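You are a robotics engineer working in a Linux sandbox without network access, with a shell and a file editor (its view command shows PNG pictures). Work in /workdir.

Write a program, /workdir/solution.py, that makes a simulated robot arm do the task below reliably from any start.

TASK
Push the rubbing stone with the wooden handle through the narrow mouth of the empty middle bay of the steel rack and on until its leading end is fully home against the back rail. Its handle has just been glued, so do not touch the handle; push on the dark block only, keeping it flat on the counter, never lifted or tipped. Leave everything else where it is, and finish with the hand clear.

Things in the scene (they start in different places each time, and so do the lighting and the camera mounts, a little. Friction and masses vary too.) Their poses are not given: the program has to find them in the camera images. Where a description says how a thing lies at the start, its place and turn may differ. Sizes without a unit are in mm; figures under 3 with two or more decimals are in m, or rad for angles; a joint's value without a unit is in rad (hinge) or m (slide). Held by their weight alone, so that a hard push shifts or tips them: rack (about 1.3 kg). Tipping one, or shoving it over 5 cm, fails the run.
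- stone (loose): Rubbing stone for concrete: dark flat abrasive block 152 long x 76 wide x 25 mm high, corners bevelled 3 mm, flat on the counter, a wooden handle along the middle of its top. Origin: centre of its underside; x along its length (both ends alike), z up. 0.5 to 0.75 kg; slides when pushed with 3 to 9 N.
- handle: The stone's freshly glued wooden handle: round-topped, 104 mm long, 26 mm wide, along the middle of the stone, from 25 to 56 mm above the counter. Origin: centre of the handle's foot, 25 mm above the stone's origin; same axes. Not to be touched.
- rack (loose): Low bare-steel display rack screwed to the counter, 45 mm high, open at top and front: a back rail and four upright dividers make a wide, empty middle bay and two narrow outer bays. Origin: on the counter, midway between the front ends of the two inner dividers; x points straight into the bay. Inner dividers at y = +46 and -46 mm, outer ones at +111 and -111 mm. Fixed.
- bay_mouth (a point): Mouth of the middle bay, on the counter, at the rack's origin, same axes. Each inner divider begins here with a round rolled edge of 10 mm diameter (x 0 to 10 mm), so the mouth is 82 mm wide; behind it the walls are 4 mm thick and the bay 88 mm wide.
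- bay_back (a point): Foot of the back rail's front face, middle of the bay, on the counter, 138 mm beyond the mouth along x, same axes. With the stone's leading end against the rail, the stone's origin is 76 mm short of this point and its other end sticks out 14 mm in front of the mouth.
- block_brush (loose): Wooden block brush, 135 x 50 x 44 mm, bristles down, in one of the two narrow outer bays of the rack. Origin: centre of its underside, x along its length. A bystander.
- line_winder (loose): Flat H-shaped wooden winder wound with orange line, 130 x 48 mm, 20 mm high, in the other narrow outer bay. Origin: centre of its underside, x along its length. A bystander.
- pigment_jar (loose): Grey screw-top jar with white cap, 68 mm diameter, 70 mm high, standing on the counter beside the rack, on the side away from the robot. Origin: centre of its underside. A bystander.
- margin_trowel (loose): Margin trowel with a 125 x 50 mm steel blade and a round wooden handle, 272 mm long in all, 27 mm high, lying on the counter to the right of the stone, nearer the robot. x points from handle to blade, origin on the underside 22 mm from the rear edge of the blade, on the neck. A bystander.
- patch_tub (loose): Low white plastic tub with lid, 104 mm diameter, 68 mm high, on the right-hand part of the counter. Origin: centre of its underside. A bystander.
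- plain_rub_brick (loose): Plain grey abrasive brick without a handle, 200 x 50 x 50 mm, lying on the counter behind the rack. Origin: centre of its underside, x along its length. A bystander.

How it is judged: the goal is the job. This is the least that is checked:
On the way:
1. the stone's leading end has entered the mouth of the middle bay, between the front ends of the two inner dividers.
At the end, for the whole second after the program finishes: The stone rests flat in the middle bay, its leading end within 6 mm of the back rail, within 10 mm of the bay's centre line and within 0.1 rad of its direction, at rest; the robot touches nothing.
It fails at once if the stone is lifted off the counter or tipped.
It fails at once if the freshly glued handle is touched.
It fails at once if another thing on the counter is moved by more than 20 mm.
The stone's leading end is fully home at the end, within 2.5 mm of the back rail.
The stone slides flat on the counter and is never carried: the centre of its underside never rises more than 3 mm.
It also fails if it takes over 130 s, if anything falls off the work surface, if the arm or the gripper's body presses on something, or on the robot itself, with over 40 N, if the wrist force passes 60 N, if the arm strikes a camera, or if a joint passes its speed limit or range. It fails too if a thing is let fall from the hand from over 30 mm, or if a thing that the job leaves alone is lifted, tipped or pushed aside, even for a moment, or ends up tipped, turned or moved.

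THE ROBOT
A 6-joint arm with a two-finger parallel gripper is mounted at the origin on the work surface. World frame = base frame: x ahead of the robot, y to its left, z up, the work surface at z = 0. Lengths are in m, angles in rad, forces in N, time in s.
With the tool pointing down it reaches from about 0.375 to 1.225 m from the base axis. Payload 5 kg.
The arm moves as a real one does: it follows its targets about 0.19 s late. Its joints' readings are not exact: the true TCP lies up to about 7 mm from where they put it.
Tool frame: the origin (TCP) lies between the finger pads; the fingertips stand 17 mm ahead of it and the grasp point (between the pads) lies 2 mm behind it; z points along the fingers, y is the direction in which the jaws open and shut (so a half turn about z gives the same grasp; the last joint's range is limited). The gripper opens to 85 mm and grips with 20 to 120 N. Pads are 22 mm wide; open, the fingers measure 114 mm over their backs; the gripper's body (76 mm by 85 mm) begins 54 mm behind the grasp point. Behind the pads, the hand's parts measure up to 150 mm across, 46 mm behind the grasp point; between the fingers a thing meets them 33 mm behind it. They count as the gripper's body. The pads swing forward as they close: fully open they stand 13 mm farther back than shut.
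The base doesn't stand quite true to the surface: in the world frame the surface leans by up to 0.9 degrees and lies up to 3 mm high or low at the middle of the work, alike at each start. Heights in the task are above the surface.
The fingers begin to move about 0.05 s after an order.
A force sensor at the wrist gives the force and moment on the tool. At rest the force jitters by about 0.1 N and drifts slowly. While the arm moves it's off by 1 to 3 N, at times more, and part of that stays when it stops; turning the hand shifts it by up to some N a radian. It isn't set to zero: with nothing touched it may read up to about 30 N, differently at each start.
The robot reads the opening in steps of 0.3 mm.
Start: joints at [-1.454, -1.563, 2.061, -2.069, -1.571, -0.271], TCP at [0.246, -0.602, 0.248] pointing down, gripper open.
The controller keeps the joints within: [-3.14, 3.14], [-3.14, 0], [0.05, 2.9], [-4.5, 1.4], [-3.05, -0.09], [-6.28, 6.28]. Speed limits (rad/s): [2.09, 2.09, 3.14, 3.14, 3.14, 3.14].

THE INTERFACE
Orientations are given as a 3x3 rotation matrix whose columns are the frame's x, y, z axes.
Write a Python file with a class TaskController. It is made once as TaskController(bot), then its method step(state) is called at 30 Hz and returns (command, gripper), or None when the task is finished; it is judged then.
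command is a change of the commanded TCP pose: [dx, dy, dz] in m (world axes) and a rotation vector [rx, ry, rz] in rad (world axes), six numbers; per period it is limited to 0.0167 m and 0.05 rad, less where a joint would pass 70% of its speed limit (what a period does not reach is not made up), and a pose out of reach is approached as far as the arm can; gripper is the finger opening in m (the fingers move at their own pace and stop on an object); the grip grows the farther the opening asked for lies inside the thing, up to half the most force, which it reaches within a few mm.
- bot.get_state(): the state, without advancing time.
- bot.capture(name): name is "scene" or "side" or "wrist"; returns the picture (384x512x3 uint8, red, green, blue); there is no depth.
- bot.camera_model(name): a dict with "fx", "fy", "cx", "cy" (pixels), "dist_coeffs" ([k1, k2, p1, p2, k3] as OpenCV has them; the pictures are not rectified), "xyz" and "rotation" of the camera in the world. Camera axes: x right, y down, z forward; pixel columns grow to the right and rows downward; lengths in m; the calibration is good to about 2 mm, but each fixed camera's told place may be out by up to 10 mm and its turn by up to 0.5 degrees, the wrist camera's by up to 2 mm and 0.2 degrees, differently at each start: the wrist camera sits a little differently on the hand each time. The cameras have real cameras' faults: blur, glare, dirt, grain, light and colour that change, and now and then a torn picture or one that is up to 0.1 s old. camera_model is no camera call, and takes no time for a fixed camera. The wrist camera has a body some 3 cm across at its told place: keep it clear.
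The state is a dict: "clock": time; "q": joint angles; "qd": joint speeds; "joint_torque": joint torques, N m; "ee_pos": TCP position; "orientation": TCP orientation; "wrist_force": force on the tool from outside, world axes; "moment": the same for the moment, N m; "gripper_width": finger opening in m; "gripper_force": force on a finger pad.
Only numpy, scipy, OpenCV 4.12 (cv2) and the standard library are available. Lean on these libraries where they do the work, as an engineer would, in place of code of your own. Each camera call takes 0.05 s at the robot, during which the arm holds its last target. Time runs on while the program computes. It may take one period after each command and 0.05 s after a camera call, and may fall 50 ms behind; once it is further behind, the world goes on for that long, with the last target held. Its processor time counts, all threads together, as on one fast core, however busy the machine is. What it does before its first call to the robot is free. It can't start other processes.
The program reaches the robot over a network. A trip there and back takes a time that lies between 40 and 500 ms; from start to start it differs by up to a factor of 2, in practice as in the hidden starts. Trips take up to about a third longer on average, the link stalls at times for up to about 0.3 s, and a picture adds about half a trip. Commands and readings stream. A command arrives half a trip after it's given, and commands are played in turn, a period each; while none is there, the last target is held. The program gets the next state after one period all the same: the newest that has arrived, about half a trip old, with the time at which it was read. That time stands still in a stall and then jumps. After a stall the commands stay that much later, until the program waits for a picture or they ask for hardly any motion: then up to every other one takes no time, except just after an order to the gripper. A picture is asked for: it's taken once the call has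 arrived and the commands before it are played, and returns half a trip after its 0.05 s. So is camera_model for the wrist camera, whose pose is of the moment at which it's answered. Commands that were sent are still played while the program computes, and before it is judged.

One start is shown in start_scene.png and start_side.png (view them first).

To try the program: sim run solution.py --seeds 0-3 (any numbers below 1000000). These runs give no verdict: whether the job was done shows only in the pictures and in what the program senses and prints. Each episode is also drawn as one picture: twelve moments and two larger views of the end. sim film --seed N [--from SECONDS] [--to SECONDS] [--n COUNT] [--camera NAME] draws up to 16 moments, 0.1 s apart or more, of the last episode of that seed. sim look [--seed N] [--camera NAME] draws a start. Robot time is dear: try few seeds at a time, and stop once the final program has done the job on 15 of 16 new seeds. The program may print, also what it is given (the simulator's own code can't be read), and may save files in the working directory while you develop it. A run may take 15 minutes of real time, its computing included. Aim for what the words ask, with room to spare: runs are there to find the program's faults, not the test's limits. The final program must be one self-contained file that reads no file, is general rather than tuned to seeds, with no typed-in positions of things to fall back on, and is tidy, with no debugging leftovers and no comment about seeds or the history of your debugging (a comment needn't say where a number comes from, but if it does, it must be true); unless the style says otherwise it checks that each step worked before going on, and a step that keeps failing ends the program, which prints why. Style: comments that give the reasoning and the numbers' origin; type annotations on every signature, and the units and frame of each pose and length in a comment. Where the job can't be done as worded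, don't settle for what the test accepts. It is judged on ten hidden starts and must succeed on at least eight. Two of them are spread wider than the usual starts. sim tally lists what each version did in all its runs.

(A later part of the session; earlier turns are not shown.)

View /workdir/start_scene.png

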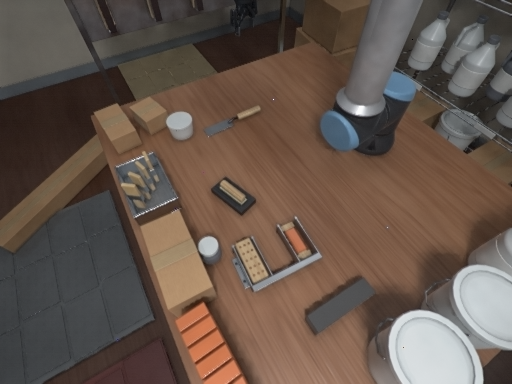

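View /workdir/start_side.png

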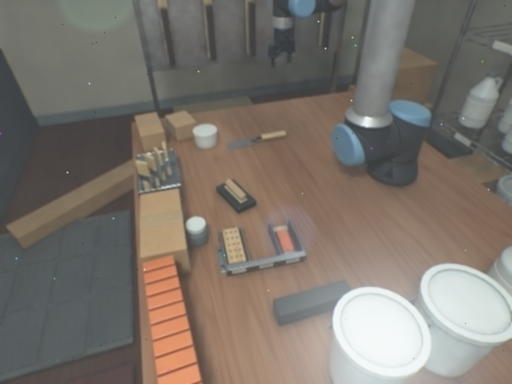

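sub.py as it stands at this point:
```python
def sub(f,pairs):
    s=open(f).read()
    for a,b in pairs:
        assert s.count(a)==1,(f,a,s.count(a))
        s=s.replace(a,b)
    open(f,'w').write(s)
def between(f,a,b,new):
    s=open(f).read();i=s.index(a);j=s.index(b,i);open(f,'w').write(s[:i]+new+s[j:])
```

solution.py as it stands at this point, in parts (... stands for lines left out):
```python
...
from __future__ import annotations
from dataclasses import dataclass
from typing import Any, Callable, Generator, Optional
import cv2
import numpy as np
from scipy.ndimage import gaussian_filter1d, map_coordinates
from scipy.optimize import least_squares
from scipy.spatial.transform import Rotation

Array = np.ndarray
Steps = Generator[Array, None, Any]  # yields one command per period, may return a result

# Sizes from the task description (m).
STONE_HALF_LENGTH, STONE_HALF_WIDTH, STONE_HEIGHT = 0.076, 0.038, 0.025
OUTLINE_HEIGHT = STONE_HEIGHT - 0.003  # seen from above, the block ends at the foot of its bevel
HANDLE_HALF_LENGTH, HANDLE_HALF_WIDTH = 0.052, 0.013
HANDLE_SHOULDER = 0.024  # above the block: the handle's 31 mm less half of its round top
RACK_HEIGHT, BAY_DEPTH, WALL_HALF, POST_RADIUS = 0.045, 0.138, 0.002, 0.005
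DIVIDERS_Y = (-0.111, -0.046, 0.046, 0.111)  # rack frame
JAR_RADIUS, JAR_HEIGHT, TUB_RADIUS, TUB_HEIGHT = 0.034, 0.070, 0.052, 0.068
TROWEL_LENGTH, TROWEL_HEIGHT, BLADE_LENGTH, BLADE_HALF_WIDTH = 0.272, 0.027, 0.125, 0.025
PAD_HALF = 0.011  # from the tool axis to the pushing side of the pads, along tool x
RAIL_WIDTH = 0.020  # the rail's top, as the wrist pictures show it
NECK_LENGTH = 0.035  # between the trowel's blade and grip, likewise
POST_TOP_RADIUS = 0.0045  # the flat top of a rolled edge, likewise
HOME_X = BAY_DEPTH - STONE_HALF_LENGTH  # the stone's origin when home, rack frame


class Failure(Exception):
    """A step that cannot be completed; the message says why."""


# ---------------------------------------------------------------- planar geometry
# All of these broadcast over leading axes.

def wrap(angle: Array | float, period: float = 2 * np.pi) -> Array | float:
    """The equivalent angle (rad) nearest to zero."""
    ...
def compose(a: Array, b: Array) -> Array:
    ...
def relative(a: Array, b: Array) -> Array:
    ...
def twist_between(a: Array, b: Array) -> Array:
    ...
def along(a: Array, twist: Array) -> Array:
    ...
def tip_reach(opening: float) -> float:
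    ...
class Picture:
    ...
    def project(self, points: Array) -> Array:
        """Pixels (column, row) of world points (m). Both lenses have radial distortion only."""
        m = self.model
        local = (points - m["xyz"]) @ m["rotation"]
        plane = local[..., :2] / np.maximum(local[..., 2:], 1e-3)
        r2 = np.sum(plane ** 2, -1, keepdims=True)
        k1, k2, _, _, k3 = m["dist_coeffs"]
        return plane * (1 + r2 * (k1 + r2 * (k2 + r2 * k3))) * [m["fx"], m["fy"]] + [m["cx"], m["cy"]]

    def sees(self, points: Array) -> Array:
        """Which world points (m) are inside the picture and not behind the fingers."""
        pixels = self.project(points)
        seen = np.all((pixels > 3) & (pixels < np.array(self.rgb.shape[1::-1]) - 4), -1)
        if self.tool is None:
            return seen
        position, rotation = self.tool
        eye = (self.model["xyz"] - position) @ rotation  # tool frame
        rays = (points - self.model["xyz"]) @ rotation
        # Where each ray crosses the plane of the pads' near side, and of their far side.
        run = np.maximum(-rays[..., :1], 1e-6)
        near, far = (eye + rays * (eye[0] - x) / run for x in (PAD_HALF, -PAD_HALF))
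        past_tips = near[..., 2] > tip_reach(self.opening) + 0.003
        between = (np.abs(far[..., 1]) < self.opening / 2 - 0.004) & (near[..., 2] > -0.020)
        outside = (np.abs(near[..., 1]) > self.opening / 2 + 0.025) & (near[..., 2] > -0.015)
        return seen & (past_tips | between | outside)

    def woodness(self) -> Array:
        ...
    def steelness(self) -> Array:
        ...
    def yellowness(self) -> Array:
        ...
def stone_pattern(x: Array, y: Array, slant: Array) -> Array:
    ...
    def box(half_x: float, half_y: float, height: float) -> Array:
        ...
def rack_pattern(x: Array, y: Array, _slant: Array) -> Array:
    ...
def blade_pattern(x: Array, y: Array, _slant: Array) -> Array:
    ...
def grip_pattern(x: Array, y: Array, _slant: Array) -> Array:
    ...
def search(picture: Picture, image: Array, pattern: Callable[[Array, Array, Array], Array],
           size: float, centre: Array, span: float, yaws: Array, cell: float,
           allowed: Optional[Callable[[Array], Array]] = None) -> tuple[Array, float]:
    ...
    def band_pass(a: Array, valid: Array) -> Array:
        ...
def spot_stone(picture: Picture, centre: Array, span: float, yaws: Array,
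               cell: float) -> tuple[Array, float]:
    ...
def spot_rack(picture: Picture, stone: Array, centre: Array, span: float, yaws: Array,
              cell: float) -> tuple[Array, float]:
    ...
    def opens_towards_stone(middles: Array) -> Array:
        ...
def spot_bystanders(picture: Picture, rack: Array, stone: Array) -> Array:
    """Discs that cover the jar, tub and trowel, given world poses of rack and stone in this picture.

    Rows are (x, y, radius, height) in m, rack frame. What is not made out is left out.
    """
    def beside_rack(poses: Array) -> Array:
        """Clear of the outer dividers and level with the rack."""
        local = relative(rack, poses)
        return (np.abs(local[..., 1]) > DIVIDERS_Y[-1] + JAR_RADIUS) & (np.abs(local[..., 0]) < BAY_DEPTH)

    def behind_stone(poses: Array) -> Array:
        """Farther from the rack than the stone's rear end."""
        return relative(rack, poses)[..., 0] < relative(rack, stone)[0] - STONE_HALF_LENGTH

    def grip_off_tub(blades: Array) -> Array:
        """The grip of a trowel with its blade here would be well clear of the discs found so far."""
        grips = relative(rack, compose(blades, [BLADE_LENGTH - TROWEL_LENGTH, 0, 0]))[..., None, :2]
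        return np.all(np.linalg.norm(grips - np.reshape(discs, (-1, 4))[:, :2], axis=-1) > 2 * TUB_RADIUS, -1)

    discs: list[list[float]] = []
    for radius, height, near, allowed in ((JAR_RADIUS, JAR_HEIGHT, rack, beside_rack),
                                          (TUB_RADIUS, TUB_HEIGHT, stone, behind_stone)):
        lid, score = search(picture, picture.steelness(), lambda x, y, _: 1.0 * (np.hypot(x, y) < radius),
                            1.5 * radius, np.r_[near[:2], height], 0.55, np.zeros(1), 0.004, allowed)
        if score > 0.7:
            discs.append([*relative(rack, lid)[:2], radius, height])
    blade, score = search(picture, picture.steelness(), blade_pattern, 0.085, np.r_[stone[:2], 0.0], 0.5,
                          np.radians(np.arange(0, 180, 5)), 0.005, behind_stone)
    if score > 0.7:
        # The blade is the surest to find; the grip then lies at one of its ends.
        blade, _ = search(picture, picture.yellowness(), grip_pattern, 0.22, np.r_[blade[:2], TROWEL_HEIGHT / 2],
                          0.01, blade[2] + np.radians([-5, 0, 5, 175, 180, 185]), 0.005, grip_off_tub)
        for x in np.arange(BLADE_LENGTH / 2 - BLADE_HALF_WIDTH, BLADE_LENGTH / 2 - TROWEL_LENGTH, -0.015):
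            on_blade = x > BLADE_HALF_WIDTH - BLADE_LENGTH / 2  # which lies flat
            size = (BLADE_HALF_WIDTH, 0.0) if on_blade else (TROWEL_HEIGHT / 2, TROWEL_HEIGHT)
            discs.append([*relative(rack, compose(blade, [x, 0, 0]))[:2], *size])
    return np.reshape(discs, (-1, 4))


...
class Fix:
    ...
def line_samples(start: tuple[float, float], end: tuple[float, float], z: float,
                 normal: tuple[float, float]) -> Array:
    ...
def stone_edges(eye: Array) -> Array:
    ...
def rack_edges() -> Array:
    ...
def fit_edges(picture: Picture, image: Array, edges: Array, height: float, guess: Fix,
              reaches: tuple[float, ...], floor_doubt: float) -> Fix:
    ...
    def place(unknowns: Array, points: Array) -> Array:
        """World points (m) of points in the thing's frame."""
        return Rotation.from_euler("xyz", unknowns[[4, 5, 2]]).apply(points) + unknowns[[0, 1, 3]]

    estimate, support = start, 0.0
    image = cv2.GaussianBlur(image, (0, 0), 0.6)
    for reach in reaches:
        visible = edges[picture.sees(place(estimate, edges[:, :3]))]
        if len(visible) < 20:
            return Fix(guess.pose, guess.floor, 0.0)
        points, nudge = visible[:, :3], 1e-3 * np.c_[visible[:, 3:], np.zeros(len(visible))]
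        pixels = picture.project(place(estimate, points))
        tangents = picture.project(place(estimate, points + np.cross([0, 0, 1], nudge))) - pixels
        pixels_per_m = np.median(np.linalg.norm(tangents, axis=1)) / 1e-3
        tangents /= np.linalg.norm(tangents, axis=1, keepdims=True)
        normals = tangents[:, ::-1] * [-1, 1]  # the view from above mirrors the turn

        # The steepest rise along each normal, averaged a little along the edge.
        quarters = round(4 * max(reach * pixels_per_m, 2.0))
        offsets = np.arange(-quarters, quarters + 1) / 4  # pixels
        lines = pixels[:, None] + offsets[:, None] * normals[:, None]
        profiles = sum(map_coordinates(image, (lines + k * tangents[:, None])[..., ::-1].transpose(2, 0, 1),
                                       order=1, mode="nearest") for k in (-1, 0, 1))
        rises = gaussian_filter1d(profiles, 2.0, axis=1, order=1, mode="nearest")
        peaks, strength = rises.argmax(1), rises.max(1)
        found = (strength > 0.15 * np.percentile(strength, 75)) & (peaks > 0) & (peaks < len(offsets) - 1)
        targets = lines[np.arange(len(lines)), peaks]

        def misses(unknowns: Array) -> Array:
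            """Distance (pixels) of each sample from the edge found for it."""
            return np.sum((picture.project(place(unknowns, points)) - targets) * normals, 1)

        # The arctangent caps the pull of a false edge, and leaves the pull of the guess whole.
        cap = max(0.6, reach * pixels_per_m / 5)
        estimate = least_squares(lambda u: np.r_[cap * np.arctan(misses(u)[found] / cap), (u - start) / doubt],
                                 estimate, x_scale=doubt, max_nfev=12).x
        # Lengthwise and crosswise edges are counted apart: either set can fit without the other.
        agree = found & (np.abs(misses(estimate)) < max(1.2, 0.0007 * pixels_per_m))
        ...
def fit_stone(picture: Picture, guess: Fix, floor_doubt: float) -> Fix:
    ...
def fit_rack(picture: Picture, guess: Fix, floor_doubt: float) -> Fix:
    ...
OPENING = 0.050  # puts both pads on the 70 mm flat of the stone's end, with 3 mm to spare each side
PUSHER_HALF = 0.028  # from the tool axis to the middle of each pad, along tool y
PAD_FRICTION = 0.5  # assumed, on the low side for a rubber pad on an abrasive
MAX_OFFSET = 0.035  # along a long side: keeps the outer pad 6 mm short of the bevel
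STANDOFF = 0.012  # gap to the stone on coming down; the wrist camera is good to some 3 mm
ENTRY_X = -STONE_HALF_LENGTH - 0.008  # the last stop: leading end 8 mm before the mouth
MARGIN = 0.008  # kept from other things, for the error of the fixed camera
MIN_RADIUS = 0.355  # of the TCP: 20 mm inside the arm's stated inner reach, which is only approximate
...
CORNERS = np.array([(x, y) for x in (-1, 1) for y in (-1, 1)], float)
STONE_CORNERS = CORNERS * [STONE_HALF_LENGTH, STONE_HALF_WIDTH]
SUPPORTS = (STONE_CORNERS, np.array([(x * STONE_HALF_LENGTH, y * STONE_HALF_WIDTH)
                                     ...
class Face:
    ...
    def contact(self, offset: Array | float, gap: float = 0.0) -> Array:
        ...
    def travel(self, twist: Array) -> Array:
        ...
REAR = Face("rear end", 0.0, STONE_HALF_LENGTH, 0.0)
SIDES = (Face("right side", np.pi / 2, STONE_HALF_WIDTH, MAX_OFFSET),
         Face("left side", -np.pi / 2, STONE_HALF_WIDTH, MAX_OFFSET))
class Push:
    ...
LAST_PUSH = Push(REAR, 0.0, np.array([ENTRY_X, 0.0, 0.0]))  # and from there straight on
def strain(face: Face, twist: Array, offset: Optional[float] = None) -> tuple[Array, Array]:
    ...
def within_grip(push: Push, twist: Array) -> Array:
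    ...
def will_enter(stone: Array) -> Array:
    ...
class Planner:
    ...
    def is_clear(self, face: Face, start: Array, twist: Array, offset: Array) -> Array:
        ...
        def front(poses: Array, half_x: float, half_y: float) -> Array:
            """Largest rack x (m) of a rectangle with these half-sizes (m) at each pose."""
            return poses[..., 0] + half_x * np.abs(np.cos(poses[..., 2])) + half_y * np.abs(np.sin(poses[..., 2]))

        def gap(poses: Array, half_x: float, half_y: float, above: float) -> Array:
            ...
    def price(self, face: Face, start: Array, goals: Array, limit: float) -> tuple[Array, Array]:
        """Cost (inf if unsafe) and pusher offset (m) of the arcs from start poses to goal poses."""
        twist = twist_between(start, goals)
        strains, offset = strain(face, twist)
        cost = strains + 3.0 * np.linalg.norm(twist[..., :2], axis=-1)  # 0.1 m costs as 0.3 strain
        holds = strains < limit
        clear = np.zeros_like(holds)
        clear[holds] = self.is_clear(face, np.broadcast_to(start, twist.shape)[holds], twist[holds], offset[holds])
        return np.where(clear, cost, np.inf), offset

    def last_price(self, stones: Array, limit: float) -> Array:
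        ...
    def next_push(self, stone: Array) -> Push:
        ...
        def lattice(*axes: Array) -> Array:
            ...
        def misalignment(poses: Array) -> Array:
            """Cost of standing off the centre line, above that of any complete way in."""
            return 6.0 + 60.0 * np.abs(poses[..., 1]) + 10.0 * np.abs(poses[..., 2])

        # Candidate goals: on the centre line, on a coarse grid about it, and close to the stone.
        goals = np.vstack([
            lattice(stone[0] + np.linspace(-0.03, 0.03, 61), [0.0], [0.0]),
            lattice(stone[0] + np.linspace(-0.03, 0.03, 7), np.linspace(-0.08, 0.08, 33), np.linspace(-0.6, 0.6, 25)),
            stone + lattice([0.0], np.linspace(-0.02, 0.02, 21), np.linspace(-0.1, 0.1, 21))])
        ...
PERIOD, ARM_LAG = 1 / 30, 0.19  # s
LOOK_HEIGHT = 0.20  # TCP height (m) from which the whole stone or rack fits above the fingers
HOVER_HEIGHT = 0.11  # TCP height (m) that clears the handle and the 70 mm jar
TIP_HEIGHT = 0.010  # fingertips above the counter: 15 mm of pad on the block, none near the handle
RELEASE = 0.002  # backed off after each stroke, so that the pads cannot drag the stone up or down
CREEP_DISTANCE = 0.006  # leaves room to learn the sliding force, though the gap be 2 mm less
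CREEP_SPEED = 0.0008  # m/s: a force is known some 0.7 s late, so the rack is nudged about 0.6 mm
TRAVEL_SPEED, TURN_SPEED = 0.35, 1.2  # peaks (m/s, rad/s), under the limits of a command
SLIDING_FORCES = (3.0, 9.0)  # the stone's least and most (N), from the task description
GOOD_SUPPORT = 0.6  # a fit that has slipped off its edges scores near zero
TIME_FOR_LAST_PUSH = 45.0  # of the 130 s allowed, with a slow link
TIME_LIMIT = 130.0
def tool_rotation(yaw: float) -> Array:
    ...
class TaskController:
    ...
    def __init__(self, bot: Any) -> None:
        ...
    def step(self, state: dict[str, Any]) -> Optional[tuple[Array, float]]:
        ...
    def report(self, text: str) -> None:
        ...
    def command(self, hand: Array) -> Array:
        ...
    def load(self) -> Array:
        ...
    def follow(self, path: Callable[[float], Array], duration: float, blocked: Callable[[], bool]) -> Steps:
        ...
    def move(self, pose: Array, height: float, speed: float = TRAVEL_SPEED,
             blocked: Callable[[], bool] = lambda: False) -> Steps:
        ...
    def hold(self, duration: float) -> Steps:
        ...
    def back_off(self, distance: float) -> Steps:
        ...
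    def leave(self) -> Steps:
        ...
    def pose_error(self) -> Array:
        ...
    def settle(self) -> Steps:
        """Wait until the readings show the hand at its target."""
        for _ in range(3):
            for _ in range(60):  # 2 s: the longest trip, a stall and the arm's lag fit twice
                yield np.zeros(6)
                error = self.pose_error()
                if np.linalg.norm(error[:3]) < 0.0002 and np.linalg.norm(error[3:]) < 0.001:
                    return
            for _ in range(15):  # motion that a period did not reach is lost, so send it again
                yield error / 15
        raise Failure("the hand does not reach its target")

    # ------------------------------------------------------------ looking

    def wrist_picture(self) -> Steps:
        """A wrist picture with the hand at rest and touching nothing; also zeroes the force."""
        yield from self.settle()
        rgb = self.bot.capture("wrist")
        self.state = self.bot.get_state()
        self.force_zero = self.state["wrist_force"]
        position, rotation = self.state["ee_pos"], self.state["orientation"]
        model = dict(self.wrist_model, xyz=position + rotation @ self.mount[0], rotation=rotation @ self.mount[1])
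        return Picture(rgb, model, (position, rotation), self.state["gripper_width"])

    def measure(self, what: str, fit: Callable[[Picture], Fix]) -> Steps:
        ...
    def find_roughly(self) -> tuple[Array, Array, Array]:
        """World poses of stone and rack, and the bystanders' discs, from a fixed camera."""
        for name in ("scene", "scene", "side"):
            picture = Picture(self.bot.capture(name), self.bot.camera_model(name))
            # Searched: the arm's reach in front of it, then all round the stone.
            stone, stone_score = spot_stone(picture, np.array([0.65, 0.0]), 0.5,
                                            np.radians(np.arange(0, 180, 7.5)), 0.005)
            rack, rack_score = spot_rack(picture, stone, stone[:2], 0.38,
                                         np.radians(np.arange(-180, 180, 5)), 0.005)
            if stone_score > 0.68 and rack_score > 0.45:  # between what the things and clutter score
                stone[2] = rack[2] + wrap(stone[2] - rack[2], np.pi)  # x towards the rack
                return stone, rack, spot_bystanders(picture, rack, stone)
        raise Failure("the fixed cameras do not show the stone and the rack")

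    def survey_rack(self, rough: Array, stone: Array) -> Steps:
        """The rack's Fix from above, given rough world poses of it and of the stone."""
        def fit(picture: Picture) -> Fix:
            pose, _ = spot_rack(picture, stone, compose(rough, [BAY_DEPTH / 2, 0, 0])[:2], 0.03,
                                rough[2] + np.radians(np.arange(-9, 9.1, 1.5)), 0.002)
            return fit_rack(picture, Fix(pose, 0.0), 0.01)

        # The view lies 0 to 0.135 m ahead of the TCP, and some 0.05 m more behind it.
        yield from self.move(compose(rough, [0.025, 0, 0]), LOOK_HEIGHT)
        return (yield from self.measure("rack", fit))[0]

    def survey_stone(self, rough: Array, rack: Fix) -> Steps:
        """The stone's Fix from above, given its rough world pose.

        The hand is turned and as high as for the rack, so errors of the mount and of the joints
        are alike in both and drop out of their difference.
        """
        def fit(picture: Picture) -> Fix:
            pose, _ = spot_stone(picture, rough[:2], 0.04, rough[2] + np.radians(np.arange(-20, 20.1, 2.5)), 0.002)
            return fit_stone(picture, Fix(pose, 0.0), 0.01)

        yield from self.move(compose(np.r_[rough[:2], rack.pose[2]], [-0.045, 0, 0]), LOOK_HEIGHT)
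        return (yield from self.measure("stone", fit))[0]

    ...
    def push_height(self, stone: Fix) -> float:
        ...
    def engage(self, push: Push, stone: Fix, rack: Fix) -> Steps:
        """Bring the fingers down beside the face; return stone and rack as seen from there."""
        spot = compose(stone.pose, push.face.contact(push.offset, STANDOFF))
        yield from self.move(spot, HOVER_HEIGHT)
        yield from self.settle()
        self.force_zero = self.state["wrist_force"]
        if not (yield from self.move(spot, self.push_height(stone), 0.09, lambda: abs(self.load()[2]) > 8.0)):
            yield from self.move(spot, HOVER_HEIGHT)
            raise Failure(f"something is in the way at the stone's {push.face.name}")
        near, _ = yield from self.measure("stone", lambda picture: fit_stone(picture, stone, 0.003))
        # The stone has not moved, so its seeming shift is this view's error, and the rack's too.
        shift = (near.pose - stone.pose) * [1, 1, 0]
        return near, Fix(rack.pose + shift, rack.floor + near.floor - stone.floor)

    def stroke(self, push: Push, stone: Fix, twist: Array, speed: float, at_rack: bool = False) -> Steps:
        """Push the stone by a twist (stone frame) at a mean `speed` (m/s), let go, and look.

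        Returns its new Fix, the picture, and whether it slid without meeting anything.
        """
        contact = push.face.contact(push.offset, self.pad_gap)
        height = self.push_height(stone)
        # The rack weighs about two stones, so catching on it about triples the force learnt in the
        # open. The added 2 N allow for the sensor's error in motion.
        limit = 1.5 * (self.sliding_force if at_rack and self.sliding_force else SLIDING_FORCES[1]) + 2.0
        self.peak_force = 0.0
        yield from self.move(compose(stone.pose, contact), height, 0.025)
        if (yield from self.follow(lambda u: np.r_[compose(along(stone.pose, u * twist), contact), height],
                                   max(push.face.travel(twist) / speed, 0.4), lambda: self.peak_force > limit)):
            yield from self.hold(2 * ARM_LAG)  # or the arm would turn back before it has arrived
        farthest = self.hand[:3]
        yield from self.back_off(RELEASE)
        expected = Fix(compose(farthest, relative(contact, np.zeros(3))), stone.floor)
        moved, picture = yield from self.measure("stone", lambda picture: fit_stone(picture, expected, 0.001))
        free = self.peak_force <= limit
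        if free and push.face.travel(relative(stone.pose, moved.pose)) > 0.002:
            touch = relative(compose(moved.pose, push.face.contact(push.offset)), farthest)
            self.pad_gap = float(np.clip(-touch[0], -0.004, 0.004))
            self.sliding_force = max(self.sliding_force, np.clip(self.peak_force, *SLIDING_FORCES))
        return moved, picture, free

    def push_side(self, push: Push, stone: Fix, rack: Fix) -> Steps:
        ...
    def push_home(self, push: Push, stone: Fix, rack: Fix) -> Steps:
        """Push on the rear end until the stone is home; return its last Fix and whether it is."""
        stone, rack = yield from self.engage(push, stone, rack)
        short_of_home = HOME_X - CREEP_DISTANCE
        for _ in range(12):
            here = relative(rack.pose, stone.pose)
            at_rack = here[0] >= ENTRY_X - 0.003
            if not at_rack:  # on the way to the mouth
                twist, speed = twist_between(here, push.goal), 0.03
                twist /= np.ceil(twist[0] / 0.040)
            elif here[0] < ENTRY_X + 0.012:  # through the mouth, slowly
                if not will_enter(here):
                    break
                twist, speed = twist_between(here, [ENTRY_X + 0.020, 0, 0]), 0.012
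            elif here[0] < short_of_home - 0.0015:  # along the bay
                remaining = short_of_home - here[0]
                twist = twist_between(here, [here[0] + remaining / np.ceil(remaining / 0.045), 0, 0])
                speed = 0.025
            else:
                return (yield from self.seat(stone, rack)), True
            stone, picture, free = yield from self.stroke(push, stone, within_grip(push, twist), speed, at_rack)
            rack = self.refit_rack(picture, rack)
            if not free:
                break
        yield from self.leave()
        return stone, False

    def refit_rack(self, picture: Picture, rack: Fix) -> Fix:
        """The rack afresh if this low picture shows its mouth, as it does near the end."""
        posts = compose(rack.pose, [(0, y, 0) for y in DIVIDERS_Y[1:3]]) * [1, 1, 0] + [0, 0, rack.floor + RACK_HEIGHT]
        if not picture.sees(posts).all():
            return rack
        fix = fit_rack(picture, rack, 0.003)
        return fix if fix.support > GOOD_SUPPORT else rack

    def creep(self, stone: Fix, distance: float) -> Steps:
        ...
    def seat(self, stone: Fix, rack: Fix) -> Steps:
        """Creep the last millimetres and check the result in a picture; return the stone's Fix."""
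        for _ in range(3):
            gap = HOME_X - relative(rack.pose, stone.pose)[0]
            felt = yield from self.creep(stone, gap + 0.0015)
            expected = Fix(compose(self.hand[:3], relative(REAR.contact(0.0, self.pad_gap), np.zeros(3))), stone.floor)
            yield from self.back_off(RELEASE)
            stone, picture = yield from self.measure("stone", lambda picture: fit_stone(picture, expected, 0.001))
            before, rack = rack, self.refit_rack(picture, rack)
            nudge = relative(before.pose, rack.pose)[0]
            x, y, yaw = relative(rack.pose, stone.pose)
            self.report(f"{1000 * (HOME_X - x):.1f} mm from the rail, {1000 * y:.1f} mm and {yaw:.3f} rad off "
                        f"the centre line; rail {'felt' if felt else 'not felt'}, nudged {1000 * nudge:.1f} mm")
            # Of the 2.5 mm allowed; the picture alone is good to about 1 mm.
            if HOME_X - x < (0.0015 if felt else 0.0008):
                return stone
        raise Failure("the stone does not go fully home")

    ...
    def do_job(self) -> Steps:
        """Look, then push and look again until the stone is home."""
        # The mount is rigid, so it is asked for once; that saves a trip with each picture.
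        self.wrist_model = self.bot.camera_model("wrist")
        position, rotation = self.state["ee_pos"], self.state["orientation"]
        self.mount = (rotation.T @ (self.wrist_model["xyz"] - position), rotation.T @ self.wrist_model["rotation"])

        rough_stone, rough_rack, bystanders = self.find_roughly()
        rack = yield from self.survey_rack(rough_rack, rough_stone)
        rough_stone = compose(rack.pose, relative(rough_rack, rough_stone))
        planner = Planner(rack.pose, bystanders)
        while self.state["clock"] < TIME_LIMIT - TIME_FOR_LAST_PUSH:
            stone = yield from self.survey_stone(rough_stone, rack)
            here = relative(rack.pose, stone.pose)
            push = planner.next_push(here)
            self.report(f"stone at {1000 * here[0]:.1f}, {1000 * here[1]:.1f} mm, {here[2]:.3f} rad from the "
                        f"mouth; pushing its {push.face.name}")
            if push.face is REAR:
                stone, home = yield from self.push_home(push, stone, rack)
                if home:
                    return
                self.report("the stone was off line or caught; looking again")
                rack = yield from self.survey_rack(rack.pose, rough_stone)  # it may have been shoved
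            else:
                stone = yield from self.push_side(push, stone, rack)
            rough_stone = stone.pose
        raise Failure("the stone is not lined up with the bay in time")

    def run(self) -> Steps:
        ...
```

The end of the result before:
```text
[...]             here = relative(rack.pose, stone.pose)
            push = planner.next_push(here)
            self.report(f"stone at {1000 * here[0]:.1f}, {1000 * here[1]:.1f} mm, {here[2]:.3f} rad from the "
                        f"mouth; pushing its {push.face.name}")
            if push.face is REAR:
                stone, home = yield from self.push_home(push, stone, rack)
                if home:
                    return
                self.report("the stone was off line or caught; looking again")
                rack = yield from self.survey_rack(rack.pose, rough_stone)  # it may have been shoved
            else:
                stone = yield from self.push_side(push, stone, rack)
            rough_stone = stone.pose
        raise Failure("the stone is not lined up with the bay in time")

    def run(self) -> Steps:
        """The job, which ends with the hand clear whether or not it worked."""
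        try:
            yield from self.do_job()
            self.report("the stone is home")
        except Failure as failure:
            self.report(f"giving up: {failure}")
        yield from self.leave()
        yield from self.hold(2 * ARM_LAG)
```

```bash
cd /workdir; python3 - <<'E'
from sub import *
f='solution.py'
between(f,'# Sizes from the task description (m).','class Failure','''# Sizes from the task description (m).
STONE_HALF_LENGTH, STONE_HALF_WIDTH, STONE_HEIGHT = 0.076, 0.038, 0.025
HANDLE_HALF_LENGTH, HANDLE_HALF_WIDTH = 0.052, 0.013
RACK_HEIGHT, BAY_DEPTH, WALL_HALF, POST_RADIUS = 0.045, 0.138, 0.002, 0.005
DIVIDERS_Y = (-0.111, -0.046, 0.046, 0.111)  # rack frame
JAR_RADIUS, JAR_HEIGHT, TUB_RADIUS, TUB_HEIGHT = 0.034, 0.070, 0.052, 0.068
TROWEL_LENGTH, TROWEL_HEIGHT, BLADE_LENGTH, BLADE_HALF_WIDTH = 0.272, 0.027, 0.125, 0.025
PAD_HALF = 0.011  # from the tool axis to the pushing side of the pads, along tool x
HANDLE_SHOULDER = 0.024  # above the block: the handle's 31 mm less half of its round top
OUTLINE_HEIGHT = STONE_HEIGHT - 0.003  # seen from above, the block ends at the foot of its bevel
HOME_X = BAY_DEPTH - STONE_HALF_LENGTH  # the stone's origin when home, rack frame

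# Sizes estimated from pictures (m).
RAIL_WIDTH = 0.020  # the top of the back rail
POST_TOP_RADIUS = 0.0045  # the flat top of a rolled edge
NECK_LENGTH = 0.035  # between the trowel's blade and its grip


''')
between(f,'        """Pixels (column, row) of world','    def sees','''        """Pixels (column, row) of world points (m)."""
        m = self.model
        local = ((points - m["xyz"]) @ m["rotation"]).reshape(-1, 3)
        lens = np.array([[m["fx"], 0, m["cx"]], [0, m["fy"], m["cy"]], [0, 0, 1]])
        pixels, _ = cv2.projectPoints(local, np.zeros(3), np.zeros(3), lens, np.asarray(m["dist_coeffs"]))
        return pixels.reshape(*points.shape[:-1], 2)

''')
between(f,'        for _ in range(3):\n            for _ in range(60)','        raise Failure("the hand does not','''        for _ in range(3):
            on_target = set()  # times of readings; one alone may be an old one, taken in passing
            for _ in range(60):  # 2 s: the longest trip, a stall and the arm's lag fit twice
                yield np.zeros(6)
                error = self.pose_error()
                close = np.linalg.norm(error[:3]) < 0.0002 and np.linalg.norm(error[3:]) < 0.001
                on_target = on_target | {self.state["clock"]} if close else set()
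                if len(on_target) == 3:
                    return
            for _ in range(15):  # motion that a period did not reach is lost, so send it again
                yield error / 15
''')
sub(f,[
("        # Where each ray crosses the plane of the pads' near side, and of their far side.\n","        # Where each ray crosses the plane of the pads' near side, and of their far side. The margins\n        # cover the mount's 2 mm error, the fingers' thickness and the links that begin above the pads.\n"),
('''        blade, _ = search(picture, picture.yellowness(), grip_pattern, 0.22, np.r_[blade[:2], TROWEL_HEIGHT / 2],
                          0.01, blade[2] + np.radians([-5, 0, 5, 175, 180, 185]), 0.005, grip_off_tub)
''','''        blade, _ = search(picture, picture.yellowness(), grip_pattern, 0.22,
                          np.r_[blade[:2], TROWEL_HEIGHT / 2], 0.01,
                          blade[2] + np.radians([-5, 0, 5, 175, 180, 185]), 0.005, grip_off_tub)
'''),
("    discs: list[list[float]] = []\n","    found = 0.7  # in sample pictures these things mostly score 0.8 or more, and clutter 0.6 or less\n    discs: list[list[float]] = []\n"),
("        if score > 0.7:\n            discs","        if score > found:\n            discs"),
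("    if score > 0.7:\n        # The blade","    if score > found:\n        # The blade"),
("""            if stone_score > 0.68 and rack_score > 0.45:  # between what the things and clutter score
""","""            # In sample pictures the stone scores about 0.8 or more, and the rack over 0.5.
            if stone_score > 0.68 and rack_score > 0.45:
"""),
("The view lies 0 to 0.135 m ahead of the TCP, and some 0.05 m more behind it.","From this height the clear view runs from 0.05 m behind the TCP to 0.135 m ahead of it."),
('''        model = dict(self.wrist_model, xyz=position + rotation @ self.mount[0], rotation=rotation @ self.mount[1])
''','''        offset, turn = self.mount
        model = dict(self.wrist_model, xyz=position + rotation @ offset, rotation=rotation @ turn)
'''),
('''            pose, _ = spot_stone(picture, rough[:2], 0.04, rough[2] + np.radians(np.arange(-20, 20.1, 2.5)), 0.002)
''','''            pose, _ = spot_stone(picture, rough[:2], 0.04,
                                 rough[2] + np.radians(np.arange(-20, 20.1, 2.5)), 0.002)
'''),
('''        if (yield from self.follow(lambda u: np.r_[compose(along(stone.pose, u * twist), contact), height],
                                   max(push.face.travel(twist) / speed, 0.4), lambda: self.peak_force > limit)):
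''','''        duration = max(push.face.travel(twist) / speed, 0.4)
        if (yield from self.follow(lambda u: np.r_[compose(along(stone.pose, u * twist), contact), height],
                                   duration, lambda: self.peak_force > limit)):
'''),
('''        expected = Fix(compose(farthest, relative(contact, np.zeros(3))), stone.floor)
        moved, picture = yield from self.measure("stone", lambda picture: fit_stone(picture, expected, 0.001))
''','''        moved, picture = yield from self.release(contact, stone.floor)
'''),
('''        farthest = self.hand[:3]
        yield from self.back_off(RELEASE)
''','''        farthest = self.hand[:3]
'''),
('''    def stroke(self''','''    def release(self, contact: Array, floor: float) -> Steps:
        """Let go of the stone and look; return its Fix and the Picture.

        `contact` is the hand's pose in the stone frame, `floor` the counter's last world height (m).
        """
        expected = Fix(compose(self.hand[:3], relative(contact, np.zeros(3))), floor)
        yield from self.back_off(RELEASE)
        return (yield from self.measure("stone", lambda picture: fit_stone(picture, expected, 0.001)))

    def stroke(self'''),
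('''            expected = Fix(compose(self.hand[:3], relative(REAR.contact(0.0, self.pad_gap), np.zeros(3))), stone.floor)
            yield from self.back_off(RELEASE)
            stone, picture = yield from self.measure("stone", lambda picture: fit_stone(picture, expected, 0.001))
''','''            stone, picture = yield from self.release(REAR.contact(0.0, self.pad_gap), stone.floor)
'''),
('''            stone, picture, free = yield from self.stroke(push, stone, within_grip(push, twist), speed, at_rack)
''','''            twist = within_grip(push, twist)
            stone, picture, free = yield from self.stroke(push, stone, twist, speed, at_rack)
'''),
('''        posts = compose(rack.pose, [(0, y, 0) for y in DIVIDERS_Y[1:3]]) * [1, 1, 0] + [0, 0, rack.floor + RACK_HEIGHT]
''','''        posts = compose(rack.pose, [(0, y, 0) for y in DIVIDERS_Y[1:3]])
        posts[:, 2] = rack.floor + RACK_HEIGHT  # now world points (m)
'''),
('''            self.report(f"{1000 * (HOME_X - x):.1f} mm from the rail, {1000 * y:.1f} mm and {yaw:.3f} rad off "
                        f"the centre line; rail {'felt' if felt else 'not felt'}, nudged {1000 * nudge:.1f} mm")
''','''            self.report(f"{1000 * (HOME_X - x):.1f} mm from the rail, {1000 * y:.1f} mm and {yaw:.3f} rad "
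                        f"off the centre line; rail {'felt' if felt else 'not felt'}, "
                        f"nudged {1000 * nudge:.1f} mm")
'''),
('''        self.mount = (rotation.T @ (self.wrist_model["xyz"] - position), rotation.T @ self.wrist_model["rotation"])
''','''        self.mount = (rotation.T @ (self.wrist_model["xyz"] - position),
                      rotation.T @ self.wrist_model["rotation"])
'''),
('''        if not (yield from self.move(spot, self.push_height(stone), 0.09,''','''        # Nothing should be touched on the way down; 8 N is well over the sensor's error in motion.
        if not (yield from self.move(spot, self.push_height(stone), 0.09,'''),
('''        for _ in range(12):
            here''','''        # Strokes of at most 45 mm: over one, the counter's lean moves the stone 0.7 mm on the pads.
        for _ in range(12):
            here'''),
("# through the mouth, slowly","# slowly, to just past the rolled edges"),
('''            return poses[..., 0] + half_x * np.abs(np.cos(poses[..., 2])) + half_y * np.abs(np.sin(poses[..., 2]))
''','''            yaw = poses[..., 2]
            return poses[..., 0] + half_x * np.abs(np.cos(yaw)) + half_y * np.abs(np.sin(yaw))
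'''),
('''        clear[holds] = self.is_clear(face, np.broadcast_to(start, twist.shape)[holds], twist[holds], offset[holds])
''','''        starts = np.broadcast_to(start, twist.shape)
        clear[holds] = self.is_clear(face, starts[holds], twist[holds], offset[holds])
'''),
('''np.linspace(-0.03, 0.03, 7), np.linspace(-0.08, 0.08, 33), np.linspace''','''np.linspace(-0.03, 0.03, 7), np.linspace(-0.08, 0.08, 33),
                    np.linspace'''),
('''        estimate = least_squares(lambda u: np.r_[cap * np.arctan(misses(u)[found] / cap), (u - start) / doubt],
                                 estimate, x_scale=doubt, max_nfev=12).x
''','''        estimate = least_squares(
            lambda u: np.r_[cap * np.arctan(misses(u)[found] / cap), (u - start) / doubt],
            estimate, x_scale=doubt, max_nfev=12).x
'''),
('''        def fit(picture: Picture) -> Fix:
            pose, _ = spot_rack''','''        def fit(picture: Picture) -> Fix:
            """Search as far as a fixed camera may be out, then fit the edges."""
            pose, _ = spot_rack'''),
('''        def fit(picture: Picture) -> Fix:
            pose, _ = spot_stone''','''        def fit(picture: Picture) -> Fix:
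            """Search as far as a fixed camera may be out, then fit the edges."""
            pose, _ = spot_stone'''),
])
E
awk 'length>110{print FNR": "length}' solution.py; sed -n 285,665p solution.py; sim run solution.py --seeds 1000-1003
```

```text


# ---------------------------------------------------------------- edge fitting

@dataclass
class Fix:
    """Where a thing is, as the wrist camera and the joint readings have it."""
    pose: Array  # world
    floor: float  # world height of the counter under its origin (m)
    support: float = 0.0  # share of edge samples found in the picture, in the worse direction


def line_samples(start: tuple[float, float], end: tuple[float, float], z: float,
                 normal: tuple[float, float]) -> Array:
    """Rows (x, y, z, normal x, normal y), about every 2.5 mm along a level edge (m)."""
    count = int(np.hypot(*np.subtract(end, start)) / 0.0025) + 1
    return np.c_[np.linspace(start, end, count), np.tile([z, *normal], (count, 1))]


def stone_edges(eye: Array) -> Array:
    """The block's outline seen from `eye` (m, stone frame); z from OUTLINE_HEIGHT, normals outward."""
    edges = []
    a, b, bevel = STONE_HALF_LENGTH, STONE_HALF_WIDTH, 0.005  # keeps off the 3 mm bevels
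    for side in (-1, 1):
        # A face that is turned to the camera puts its foot on the outline, not its top.
        z_end, z_side = (-OUTLINE_HEIGHT * (side * eye[i] > half) for i, half in enumerate((a, b)))
        edges.append(line_samples((side * a, bevel - b), (side * a, b - bevel), z_end, (side, 0)))
        edges.append(line_samples((bevel - a, side * b), (a - bevel, side * b), z_side, (0, side)))
    return np.vstack(edges)


def rack_edges() -> Array:
    """The outline of the rack's top (m, rack frame); z from its top, normals into the steel."""
    edges = []
    turn = np.radians(np.arange(60, 301, 20))  # the part of a rolled edge clear of its wall
    rim = np.c_[np.cos(turn), np.sin(turn)]
    for y in DIVIDERS_Y:
        edges.append(np.c_[[POST_RADIUS, y] + POST_TOP_RADIUS * rim, 0 * turn, -rim])
        for side in (-1, 1):
            wall = y + side * WALL_HALF
            edges.append(line_samples((0.014, wall), (BAY_DEPTH - 0.006, wall), 0, (0, -side)))
    for low, high in zip(DIVIDERS_Y, DIVIDERS_Y[1:]):
        edges.append(line_samples((BAY_DEPTH, low + 0.006), (BAY_DEPTH, high - 0.006), 0, (1, 0)))
    return np.vstack(edges)


def fit_edges(picture: Picture, image: Array, edges: Array, height: float, guess: Fix,
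              reaches: tuple[float, ...], floor_doubt: float) -> Fix:
    """Refine a thing's pose so that its edges fall on steps in one channel of a picture.

    `edges` are rows as line_samples makes them, with normals towards the brighter side and z
    from the thing's top, which is `height` (m) above the counter. Each round looks as far as the
    next of `reaches` (m) along the normals. `floor_doubt` (m) is the doubt in the guess's height.
    """
    # Unknowns: x, y, yaw, world height of the top, and two tilts. The weak pull towards the guess
    # settles what a partial view leaves open. The tilts are held to a quarter of the counter's
    # stated lean, since neighbouring samples err together and so count for less than their number.
    start = np.r_[guess.pose, guess.floor + height, 0.0, 0.0]
    doubt = np.array([0.01, 0.01, 0.1, floor_doubt, 0.004, 0.004])

    def place(unknowns: Array, points: Array) -> Array:
        """World points (m) of points in the thing's frame."""
        return Rotation.from_euler("xyz", unknowns[[4, 5, 2]]).apply(points) + unknowns[[0, 1, 3]]

    estimate, support = start, 0.0
    image = cv2.GaussianBlur(image, (0, 0), 0.6)
    for reach in reaches:
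        visible = edges[picture.sees(place(estimate, edges[:, :3]))]
        if len(visible) < 20:
            return Fix(guess.pose, guess.floor, 0.0)
        points, nudge = visible[:, :3], 1e-3 * np.c_[visible[:, 3:], np.zeros(len(visible))]
        pixels = picture.project(place(estimate, points))
        tangents = picture.project(place(estimate, points + np.cross([0, 0, 1], nudge))) - pixels
        pixels_per_m = np.median(np.linalg.norm(tangents, axis=1)) / 1e-3
        tangents /= np.linalg.norm(tangents, axis=1, keepdims=True)
        normals = tangents[:, ::-1] * [-1, 1]  # the view from above mirrors the turn

        # The steepest rise along each normal, averaged a little along the edge.
        quarters = round(4 * max(reach * pixels_per_m, 2.0))
        offsets = np.arange(-quarters, quarters + 1) / 4  # pixels
        lines = pixels[:, None] + offsets[:, None] * normals[:, None]
        profiles = sum(map_coordinates(image, (lines + k * tangents[:, None])[..., ::-1].transpose(2, 0, 1),
                                       order=1, mode="nearest") for k in (-1, 0, 1))
        rises = gaussian_filter1d(profiles, 2.0, axis=1, order=1, mode="nearest")
        peaks, strength = rises.argmax(1), rises.max(1)
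        found = (strength > 0.15 * np.percentile(strength, 75)) & (peaks > 0) & (peaks < len(offsets) - 1)
        targets = lines[np.arange(len(lines)), peaks]

        def misses(unknowns: Array) -> Array:
            """Distance (pixels) of each sample from the edge found for it."""
            return np.sum((picture.project(place(unknowns, points)) - targets) * normals, 1)

        # The arctangent caps the pull of a false edge, and leaves the pull of the guess whole.
        cap = max(0.6, reach * pixels_per_m / 5)
        estimate = least_squares(
            lambda u: np.r_[cap * np.arctan(misses(u)[found] / cap), (u - start) / doubt],
            estimate, x_scale=doubt, max_nfev=12).x
        # Lengthwise and crosswise edges are counted apart: either set can fit without the other.
        agree = found & (np.abs(misses(estimate)) < max(1.2, 0.0007 * pixels_per_m))
        crosswise = np.abs(visible[:, 3]) > 0.7
        support = min(agree[part].sum() / max(part.sum(), 8) for part in (crosswise, ~crosswise))
    return Fix(estimate[:3], estimate[3] - height, support)


def fit_stone(picture: Picture, guess: Fix, floor_doubt: float) -> Fix:
    """The stone, from a guess that is good to some 8 mm; `floor_doubt` in m."""
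    eye = relative(guess.pose, picture.model["xyz"] * [1, 1, 0])
    return fit_edges(picture, picture.woodness(), stone_edges(eye), OUTLINE_HEIGHT, guess,
                     (0.010, 0.005, 0.002, 0.0015), floor_doubt)


def fit_rack(picture: Picture, guess: Fix, floor_doubt: float) -> Fix:
    """The rack, from a guess that is good to some 4 mm; `floor_doubt` in m."""
    return fit_edges(picture, picture.steelness(), rack_edges(), RACK_HEIGHT, guess,
                     (0.006, 0.003, 0.0015, 0.0012), floor_doubt)


# ---------------------------------------------------------------- planning the pushes
# Poses in this part are the stone's, in the rack frame, unless said otherwise.

OPENING = 0.050  # puts both pads on the 70 mm flat of the stone's end, with 3 mm to spare each side
PUSHER_HALF = 0.028  # from the tool axis to the middle of each pad, along tool y
PAD_FRICTION = 0.5  # assumed, on the low side for a rubber pad on an abrasive
MAX_OFFSET = 0.035  # along a long side: keeps the outer pad 6 mm short of the bevel
STANDOFF = 0.012  # gap to the stone on coming down; the wrist camera is good to some 3 mm
ENTRY_X = -STONE_HALF_LENGTH - 0.008  # the last stop: leading end 8 mm before the mouth
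MARGIN = 0.008  # kept from other things, for the error of the fixed camera
MIN_RADIUS = 0.355  # of the TCP: 20 mm inside the arm's stated inner reach, which is only approximate

# How the weight rests is unknown, so a push must hold at both extremes: all on the corners, or
# spread evenly. Points are (x, y) in the stone frame.
CORNERS = np.array([(x, y) for x in (-1, 1) for y in (-1, 1)], float)
STONE_CORNERS = CORNERS * [STONE_HALF_LENGTH, STONE_HALF_WIDTH]
SUPPORTS = (STONE_CORNERS, np.array([(x * STONE_HALF_LENGTH, y * STONE_HALF_WIDTH)
                                     for x in (-0.75, -0.25, 0.25, 0.75) for y in (-0.5, 0.5)]))


@dataclass(frozen=True)
class Face:
    """A face of the block to push on."""
    name: str
    heading: float  # direction of the push in the stone frame (rad)
    depth: float  # from the stone's origin to the face (m)
    max_offset: float  # how far off the face's middle the pusher may stand (m)

    def contact(self, offset: Array | float, gap: float = 0.0) -> Array:
        """Hand pose in the stone frame, `offset` (m) left of the face's middle, `gap` (m) off it."""
        local = np.stack(np.broadcast_arrays(-self.depth - PAD_HALF - gap, offset, 0.0), -1)
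        return compose([0, 0, self.heading], local)

    def travel(self, twist: Array) -> Array:
        """The part (m) of a twist (stone frame) that lies along the push."""
        return twist[..., :2] @ [np.cos(self.heading), np.sin(self.heading)]


REAR = Face("rear end", 0.0, STONE_HALF_LENGTH, 0.0)
SIDES = (Face("right side", np.pi / 2, STONE_HALF_WIDTH, MAX_OFFSET),
         Face("left side", -np.pi / 2, STONE_HALF_WIDTH, MAX_OFFSET))


@dataclass
class Push:
    """One push along an arc."""
    face: Face
    offset: float  # of the pusher, to the left of the face's middle (m)
    goal: Array  # the stone's pose after it, rack frame


LAST_PUSH = Push(REAR, 0.0, np.array([ENTRY_X, 0.0, 0.0]))  # and from there straight on


def strain(face: Face, twist: Array, offset: Optional[float] = None) -> tuple[Array, Array]:
    """How near a twist (stone frame) is to losing the stone, and the pusher's offset (m) for it.

    The force that the counter's friction calls for must lie in the pads' friction cone, and its
    line must pass between the pads; 1 is the limit of either. The best offset is chosen unless
    one is given.
    """
    slants, crossings = [], []
    c, s = np.cos(face.heading), np.sin(face.heading)
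    for points in SUPPORTS:
        across = points[:, ::-1] * [-1, 1]
        slips = twist[..., None, :2] + twist[..., None, 2:] * across
        drags = slips / (np.linalg.norm(slips, axis=-1, keepdims=True) + 1e-12)
        force, moment = drags.sum(-2), (drags * across).sum((-2, -1))
        ahead, sideways = np.maximum(force @ [c, s], 1e-9), force @ [-s, c]
        slants.append(np.abs(sideways) / ahead / PAD_FRICTION)
        crossings.append(-(moment + face.depth * sideways) / ahead)
    if offset is None:
        offset = np.clip(np.mean(crossings, 0), -face.max_offset, face.max_offset)
    worst = np.max([*slants, *(np.abs(y - offset) / PUSHER_HALF for y in crossings)], 0)
    return np.where(face.travel(twist) > 0, worst, np.inf), offset


def within_grip(push: Push, twist: Array) -> Array:
    """The twist (stone frame) with as much of its steering as the pusher can deliver."""
    straight = push.face.travel(twist) * np.array([np.cos(push.face.heading), np.sin(push.face.heading), 0])
    options = straight + np.linspace(1, 0, 21)[:, None] * (twist - straight)
    strains = strain(push.face, options, push.offset)[0]
    return options[np.argmin(np.maximum(strains, 0.9))]  # the first option with a tenth to spare


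def will_enter(stone: Array) -> Array:
    """Whether a push from here, straightening as it goes, passes the rolled edges untouched."""
    x, y, yaw = np.moveaxis(compose(stone, [STONE_HALF_LENGTH, 0, 0]), -1, 0)  # the leading end
    # There are 3 mm of play on each side at the mouth, and 6 mm behind it.
    return np.where(x > 2 * POST_RADIUS, np.abs(y) < 0.006, (np.abs(y) < 0.002) & (np.abs(yaw) < 0.03))


@dataclass
class Planner:
    """Chooses pushes that bring the stone square in front of the mouth."""
    rack: Array  # world pose
    bystanders: Array  # discs, as spot_bystanders gives them

    def is_clear(self, face: Face, start: Array, twist: Array, offset: Array) -> Array:
        """Whether stone and hand stay off rack and bystanders, and within reach, along each arc."""
        stones = along(start, twist * np.linspace(0, 1, 5)[:, None, None])
        hands = compose(stones, face.contact(offset, STANDOFF / 2))

        def front(poses: Array, half_x: float, half_y: float) -> Array:
            """Largest rack x (m) of a rectangle with these half-sizes (m) at each pose."""
            yaw = poses[..., 2]
            return poses[..., 0] + half_x * np.abs(np.cos(yaw)) + half_y * np.abs(np.sin(yaw))

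        def gap(poses: Array, half_x: float, half_y: float, above: float) -> Array:
            """Least gap (m) from such a rectangle to the bystanders that reach `above` (m)."""
            discs = self.bystanders[self.bystanders[:, 3] >= above]
            local = np.abs(relative(poses[..., None, :], discs[:, :3] * [1, 1, 0])[..., :2])
            gaps = np.linalg.norm(np.maximum(local - [half_x, half_y], 0), axis=-1) - discs[:, 2]
            return gaps.min(-1, initial=np.inf)

        # Half-sizes of the hand by height, lengthened by the standoff: the fingertips come as low
        # as the trowel, their links as low as the rack, and the knuckles as low as jar and tub.
        # The stone may stay as near to a thing as it already is.
        block = (STONE_HALF_LENGTH, STONE_HALF_WIDTH)
        tips, links, knuckles = np.array([(0.014, 0.043), (0.020, 0.050), (0.020, 0.075)]) + [STANDOFF / 2, 0]
        nose, room = front(stones, *block), gap(stones, *block, 0.0)
        clear = ((nose < np.maximum(-0.005, nose[0] + 0.001)) & (room > np.minimum(MARGIN, room[0] - 0.001))
                 & (gap(hands, *tips, TROWEL_HEIGHT) > MARGIN) & (front(hands, *links) < -MARGIN)
                 & (gap(hands, *knuckles, TUB_HEIGHT) > MARGIN)
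                 & (np.linalg.norm(compose(self.rack, hands)[..., :2], axis=-1) > MIN_RADIUS))
        return clear.all(0)

    def price(self, face: Face, start: Array, goals: Array, limit: float) -> tuple[Array, Array]:
        """Cost (inf if unsafe) and pusher offset (m) of the arcs from start poses to goal poses."""
        twist = twist_between(start, goals)
        strains, offset = strain(face, twist)
        cost = strains + 3.0 * np.linalg.norm(twist[..., :2], axis=-1)  # 0.1 m costs as 0.3 strain
        holds = strains < limit
        clear = np.zeros_like(holds)
        starts = np.broadcast_to(start, twist.shape)
        clear[holds] = self.is_clear(face, starts[holds], twist[holds], offset[holds])
        return np.where(clear, cost, np.inf), offset

    def last_price(self, stones: Array, limit: float) -> Array:
        """Cost (inf if unsafe, or over the strain `limit`) of the last push from each of these poses."""
        at_mouth = (stones[..., 0] > ENTRY_X - 0.01) & will_enter(stones)
        return np.where(at_mouth, 0.3, self.price(REAR, stones, LAST_PUSH.goal, limit)[0])

    def next_push(self, stone: Array) -> Push:
        """The first push of the cheapest way in, of at most two side pushes and the last push."""
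        # The last push keeps half of its steering in reserve and a side push a quarter; pushes
        # planned ahead keep a tenth more, for the error of the push before them.
        last_limit, side_limit, ahead = 0.5, 0.75, 0.1
        if np.isfinite(self.last_price(stone[None], last_limit)[0]):
            return LAST_PUSH

        def lattice(*axes: Array) -> Array:
            """All poses made of the given x (m), y (m) and yaw (rad) values."""
            return np.stack(np.meshgrid(*axes), -1).reshape(-1, 3)

        def misalignment(poses: Array) -> Array:
            """Cost of standing off the centre line, above that of any complete way in."""
            return 6.0 + 60.0 * np.abs(poses[..., 1]) + 10.0 * np.abs(poses[..., 2])

        # Candidate goals: on the centre line, on a coarse grid about it, and close to the stone.
        goals = np.vstack([
            lattice(stone[0] + np.linspace(-0.03, 0.03, 61), [0.0], [0.0]),
            lattice(stone[0] + np.linspace(-0.03, 0.03, 7), np.linspace(-0.08, 0.08, 33),
                    np.linspace(-0.6, 0.6, 25)),
            stone + lattice([0.0], np.linspace(-0.02, 0.02, 21), np.linspace(-0.1, 0.1, 21))])
        squares = lattice(stone[0] + np.linspace(-0.04, 0.05, 10), [0.0], [0.0])[:, None]
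        from_squares = self.last_price(squares, last_limit)

        # A side push has to beat the last push alone at full strain, or else doing nothing.
        if np.isfinite(self.last_price(stone[None], 1.0)[0]):
            best_cost, best = 5.0, LAST_PUSH
        else:
            best_cost, best = misalignment(stone), None
        for face in SIDES:
            first, offsets = self.price(face, stone, goals, side_limit)
            usable = np.isfinite(first) & (face.travel(twist_between(stone, goals)) > 0.002)
            if not usable.any():
                continue
            stops = goals[usable]
            # What remains from each stop: the last push (it counts double, as nothing follows to
            # mend it), the same with no reserve, more pushes yet, or one more side push (its time
            # counts 2).
            rest = np.min([2.0 * self.last_price(stops, last_limit - ahead),
                           4.5 + self.last_price(stops, 1.0 - ahead), misalignment(stops)], 0)
            for other in SIDES:
                second = self.price(other, stops, squares, side_limit - ahead)[0]
                rest = np.minimum(rest, 2.0 + (second + from_squares).min(0))
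            total = first[usable] + rest
            i = int(np.argmin(total))
            if total[i] < best_cost:
                best_cost, best = total[i], Push(face, float(offsets[usable][i]), stops[i])
        if best is None:
            raise Failure("no push that helps is both safe and within reach")
        return best


# ---------------------------------------------------------------- the robot

PERIOD, ARM_LAG = 1 / 30, 0.19  # s
LOOK_HEIGHT = 0.20  # TCP height (m) from which the whole stone or rack fits above the fingers
HOVER_HEIGHT = 0.11  # TCP height (m) that clears the handle and the 70 mm jar
TIP_HEIGHT = 0.010  # fingertips above the counter: 15 mm of pad on the block, none near the handle
RELEASE = 0.002  # backed off after each stroke, so that the pads cannot drag the stone up or down
CREEP_DISTANCE = 0.006  # leaves room to learn the sliding force, though the gap be 2 mm less
CREEP_SPEED = 0.0008  # m/s: a force is known some 0.7 s late, so the rack is nudged about 0.6 mm
TRAVEL_SPEED, TURN_SPEED = 0.35, 1.2  # peaks (m/s, rad/s), under the limits of a command
SLIDING_FORCES = (3.0, 9.0)  # the stone's least and most (N), from the task description
GOOD_SUPPORT = 0.6  # a fit that has slipped off its edges scores near zero
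TIME_FOR_LAST_PUSH = 45.0  # of the 130 s allowed, with a slow link
TIME_LIMIT = 130.0


def tool_rotation(yaw: float) -> Array:
    """World rotation of the tool pointing down, with its x axis at this yaw (rad)."""
    return Rotation.from_euler("xz", [np.pi, yaw]).as_matrix()


class TaskController:
    """Runs the job as one generator, which yields a command each period."""

    def __init__(self, bot: Any) -> None:
        self.bot = bot
        self.state = bot.get_state()
        rotation = self.state["orientation"]
        # The commanded hand: world x, y (m), yaw (rad, never wrapped) and TCP height (m).
        self.hand = np.insert(self.state["ee_pos"], 2, np.arctan2(rotation[1, 0], rotation[0, 0]))
        self.mount = (np.zeros(3), np.eye(3))  # wrist camera's position (m) and rotation, tool frame
        self.wrist_model: dict[str, Any] = {}
        self.force_zero = self.state["wrist_force"]  # world, with nothing touched
        self.peak_force = 0.0  # largest level force (N) since it was last reset
        self.sliding_force = 0.0  # largest of any free stroke so far (N)
        self.pad_gap = 0.0  # seeming gap (m) to the stone when touching it: the mount's error
        self.job = self.run()

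    def step(self, state: dict[str, Any]) -> Optional[tuple[Array, float]]:
        """The next change of TCP pose (m, rad; world axes) and finger opening (m), or None."""
        self.state = state
        self.peak_force = max(self.peak_force, np.linalg.norm(self.load()[:2]))
        command = next(self.job, None)
        return None if command is None else (command, OPENING)

    def report(self, text: str) -> None:
        """Print a line of progress."""
        print(f"{self.state['clock']:6.1f} s  {text}")

    # ------------------------------------------------------------ moving

    def command(self, hand: Array) -> Array:
        """The command that makes `hand` (as self.hand) the commanded pose."""
        dx, dy, turn, dz = hand - self.hand
        self.hand = hand
        return np.array([dx, dy, dz, 0.0, 0.0, turn])

    def load(self) -> Array:
        """Force (N) with which the hand pushes: ahead, to its left, and up."""
        fx, fy, fz = self.force_zero - self.state["wrist_force"]
        return np.r_[relative([0, 0, self.hand[2]], [fx, fy, 0])[:2], fz]

    def follow(self, path: Callable[[float], Array], duration: float, blocked: Callable[[], bool]) -> Steps:
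        """Ease along path(0..1) of hand poses for `duration` (s); return False if blocked."""
        count = max(int(np.ceil(duration / PERIOD)), 1)
        for u in np.arange(1, count + 1) / count:
            if blocked():
                return False
seed 1000: ran (50.43 s, 0.8 s of it while the program computed)
  peaks (forces smoothed over 0.04 s; joint_speed as a share of its limit): {'wrist_N': 3.58, 'joint_speed': 0.37}
  printed:
       9.3 s  stone at -169.9, -21.1 mm, 0.252 rad from the mouth; pushing its rear end
      47.4 s  -0.5 mm from the rail, -0.7 mm and -0.002 rad off the centre line; rail felt, nudged 0.3 mm
      47.4 s  the stone is home
seed 1001: ran (72.2 s, 1.02 s of it while the program computed)
  peaks (forces smoothed over 0.04 s; joint_speed as a share of its limit): {'wrist_N': 4.13, 'joint_speed': 0.34}
  printed:
      10.2 s  stone at -200.9, -19.7 mm, -0.401 rad from the mouth; pushing its right side
      27.2 s  stone at -191.0, 20.2 mm, -0.200 rad from the mouth; pushing its rear end
      69.0 s  0.2 mm from the rail, -0.7 mm and -0.001 rad off the centre line; rail felt, nudged 0.5 mm
      69.0 s  the stone is home
seed 1002: ran (64.57 s, 0.82 s of it while the program computed)
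  peaks (forces smoothed over 0.04 s; joint_speed as a share of its limit): {'wrist_N': 4.53, 'joint_speed': 0.37}
  printed:
       8.8 s  stone at -183.7, 4.2 mm, -0.380 rad from the mouth; pushing its right side
      23.5 s  stone at -173.7, 30.0 mm, -0.302 rad from the mouth; pushing its rear end
      61.5 s  0.5 mm from the rail, -0.8 mm and -0.002 rad off the centre line; rail felt, nudged 0.3 mm
      61.5 s  the stone is home
seed 1003: ran (69.09 s, 1.07 s of it while the program computed)
  peaks (forces smoothed over 0.04 s; joint_speed as a share of its limit): {'wrist_N': 5.27, 'joint_speed': 0.38}
  printed:
      10.2 s  stone at -154.1, 16.8 mm, 0.097 rad from the mouth; pushing its left side
      26.8 s  stone at -152.2, -0.2 mm, 0.003 rad from the mouth; pushing its rear end
      65.8 s  -0.2 mm from the rail, -0.4 mm and 0.001 rad off the centre line; rail felt, nudged 0.5 mm
      65.8 s  the stone is home
seed 1000 drawn, picture: /workdir/pics/film_22_1000.png
seed 1001 drawn, picture: /workdir/pics/film_22_1001.png
seed 1002 drawn, picture: /workdir/pics/film_22_1002.png
seed 1003 drawn, picture: /workdir/pics/film_22_1003.png
4 run
```

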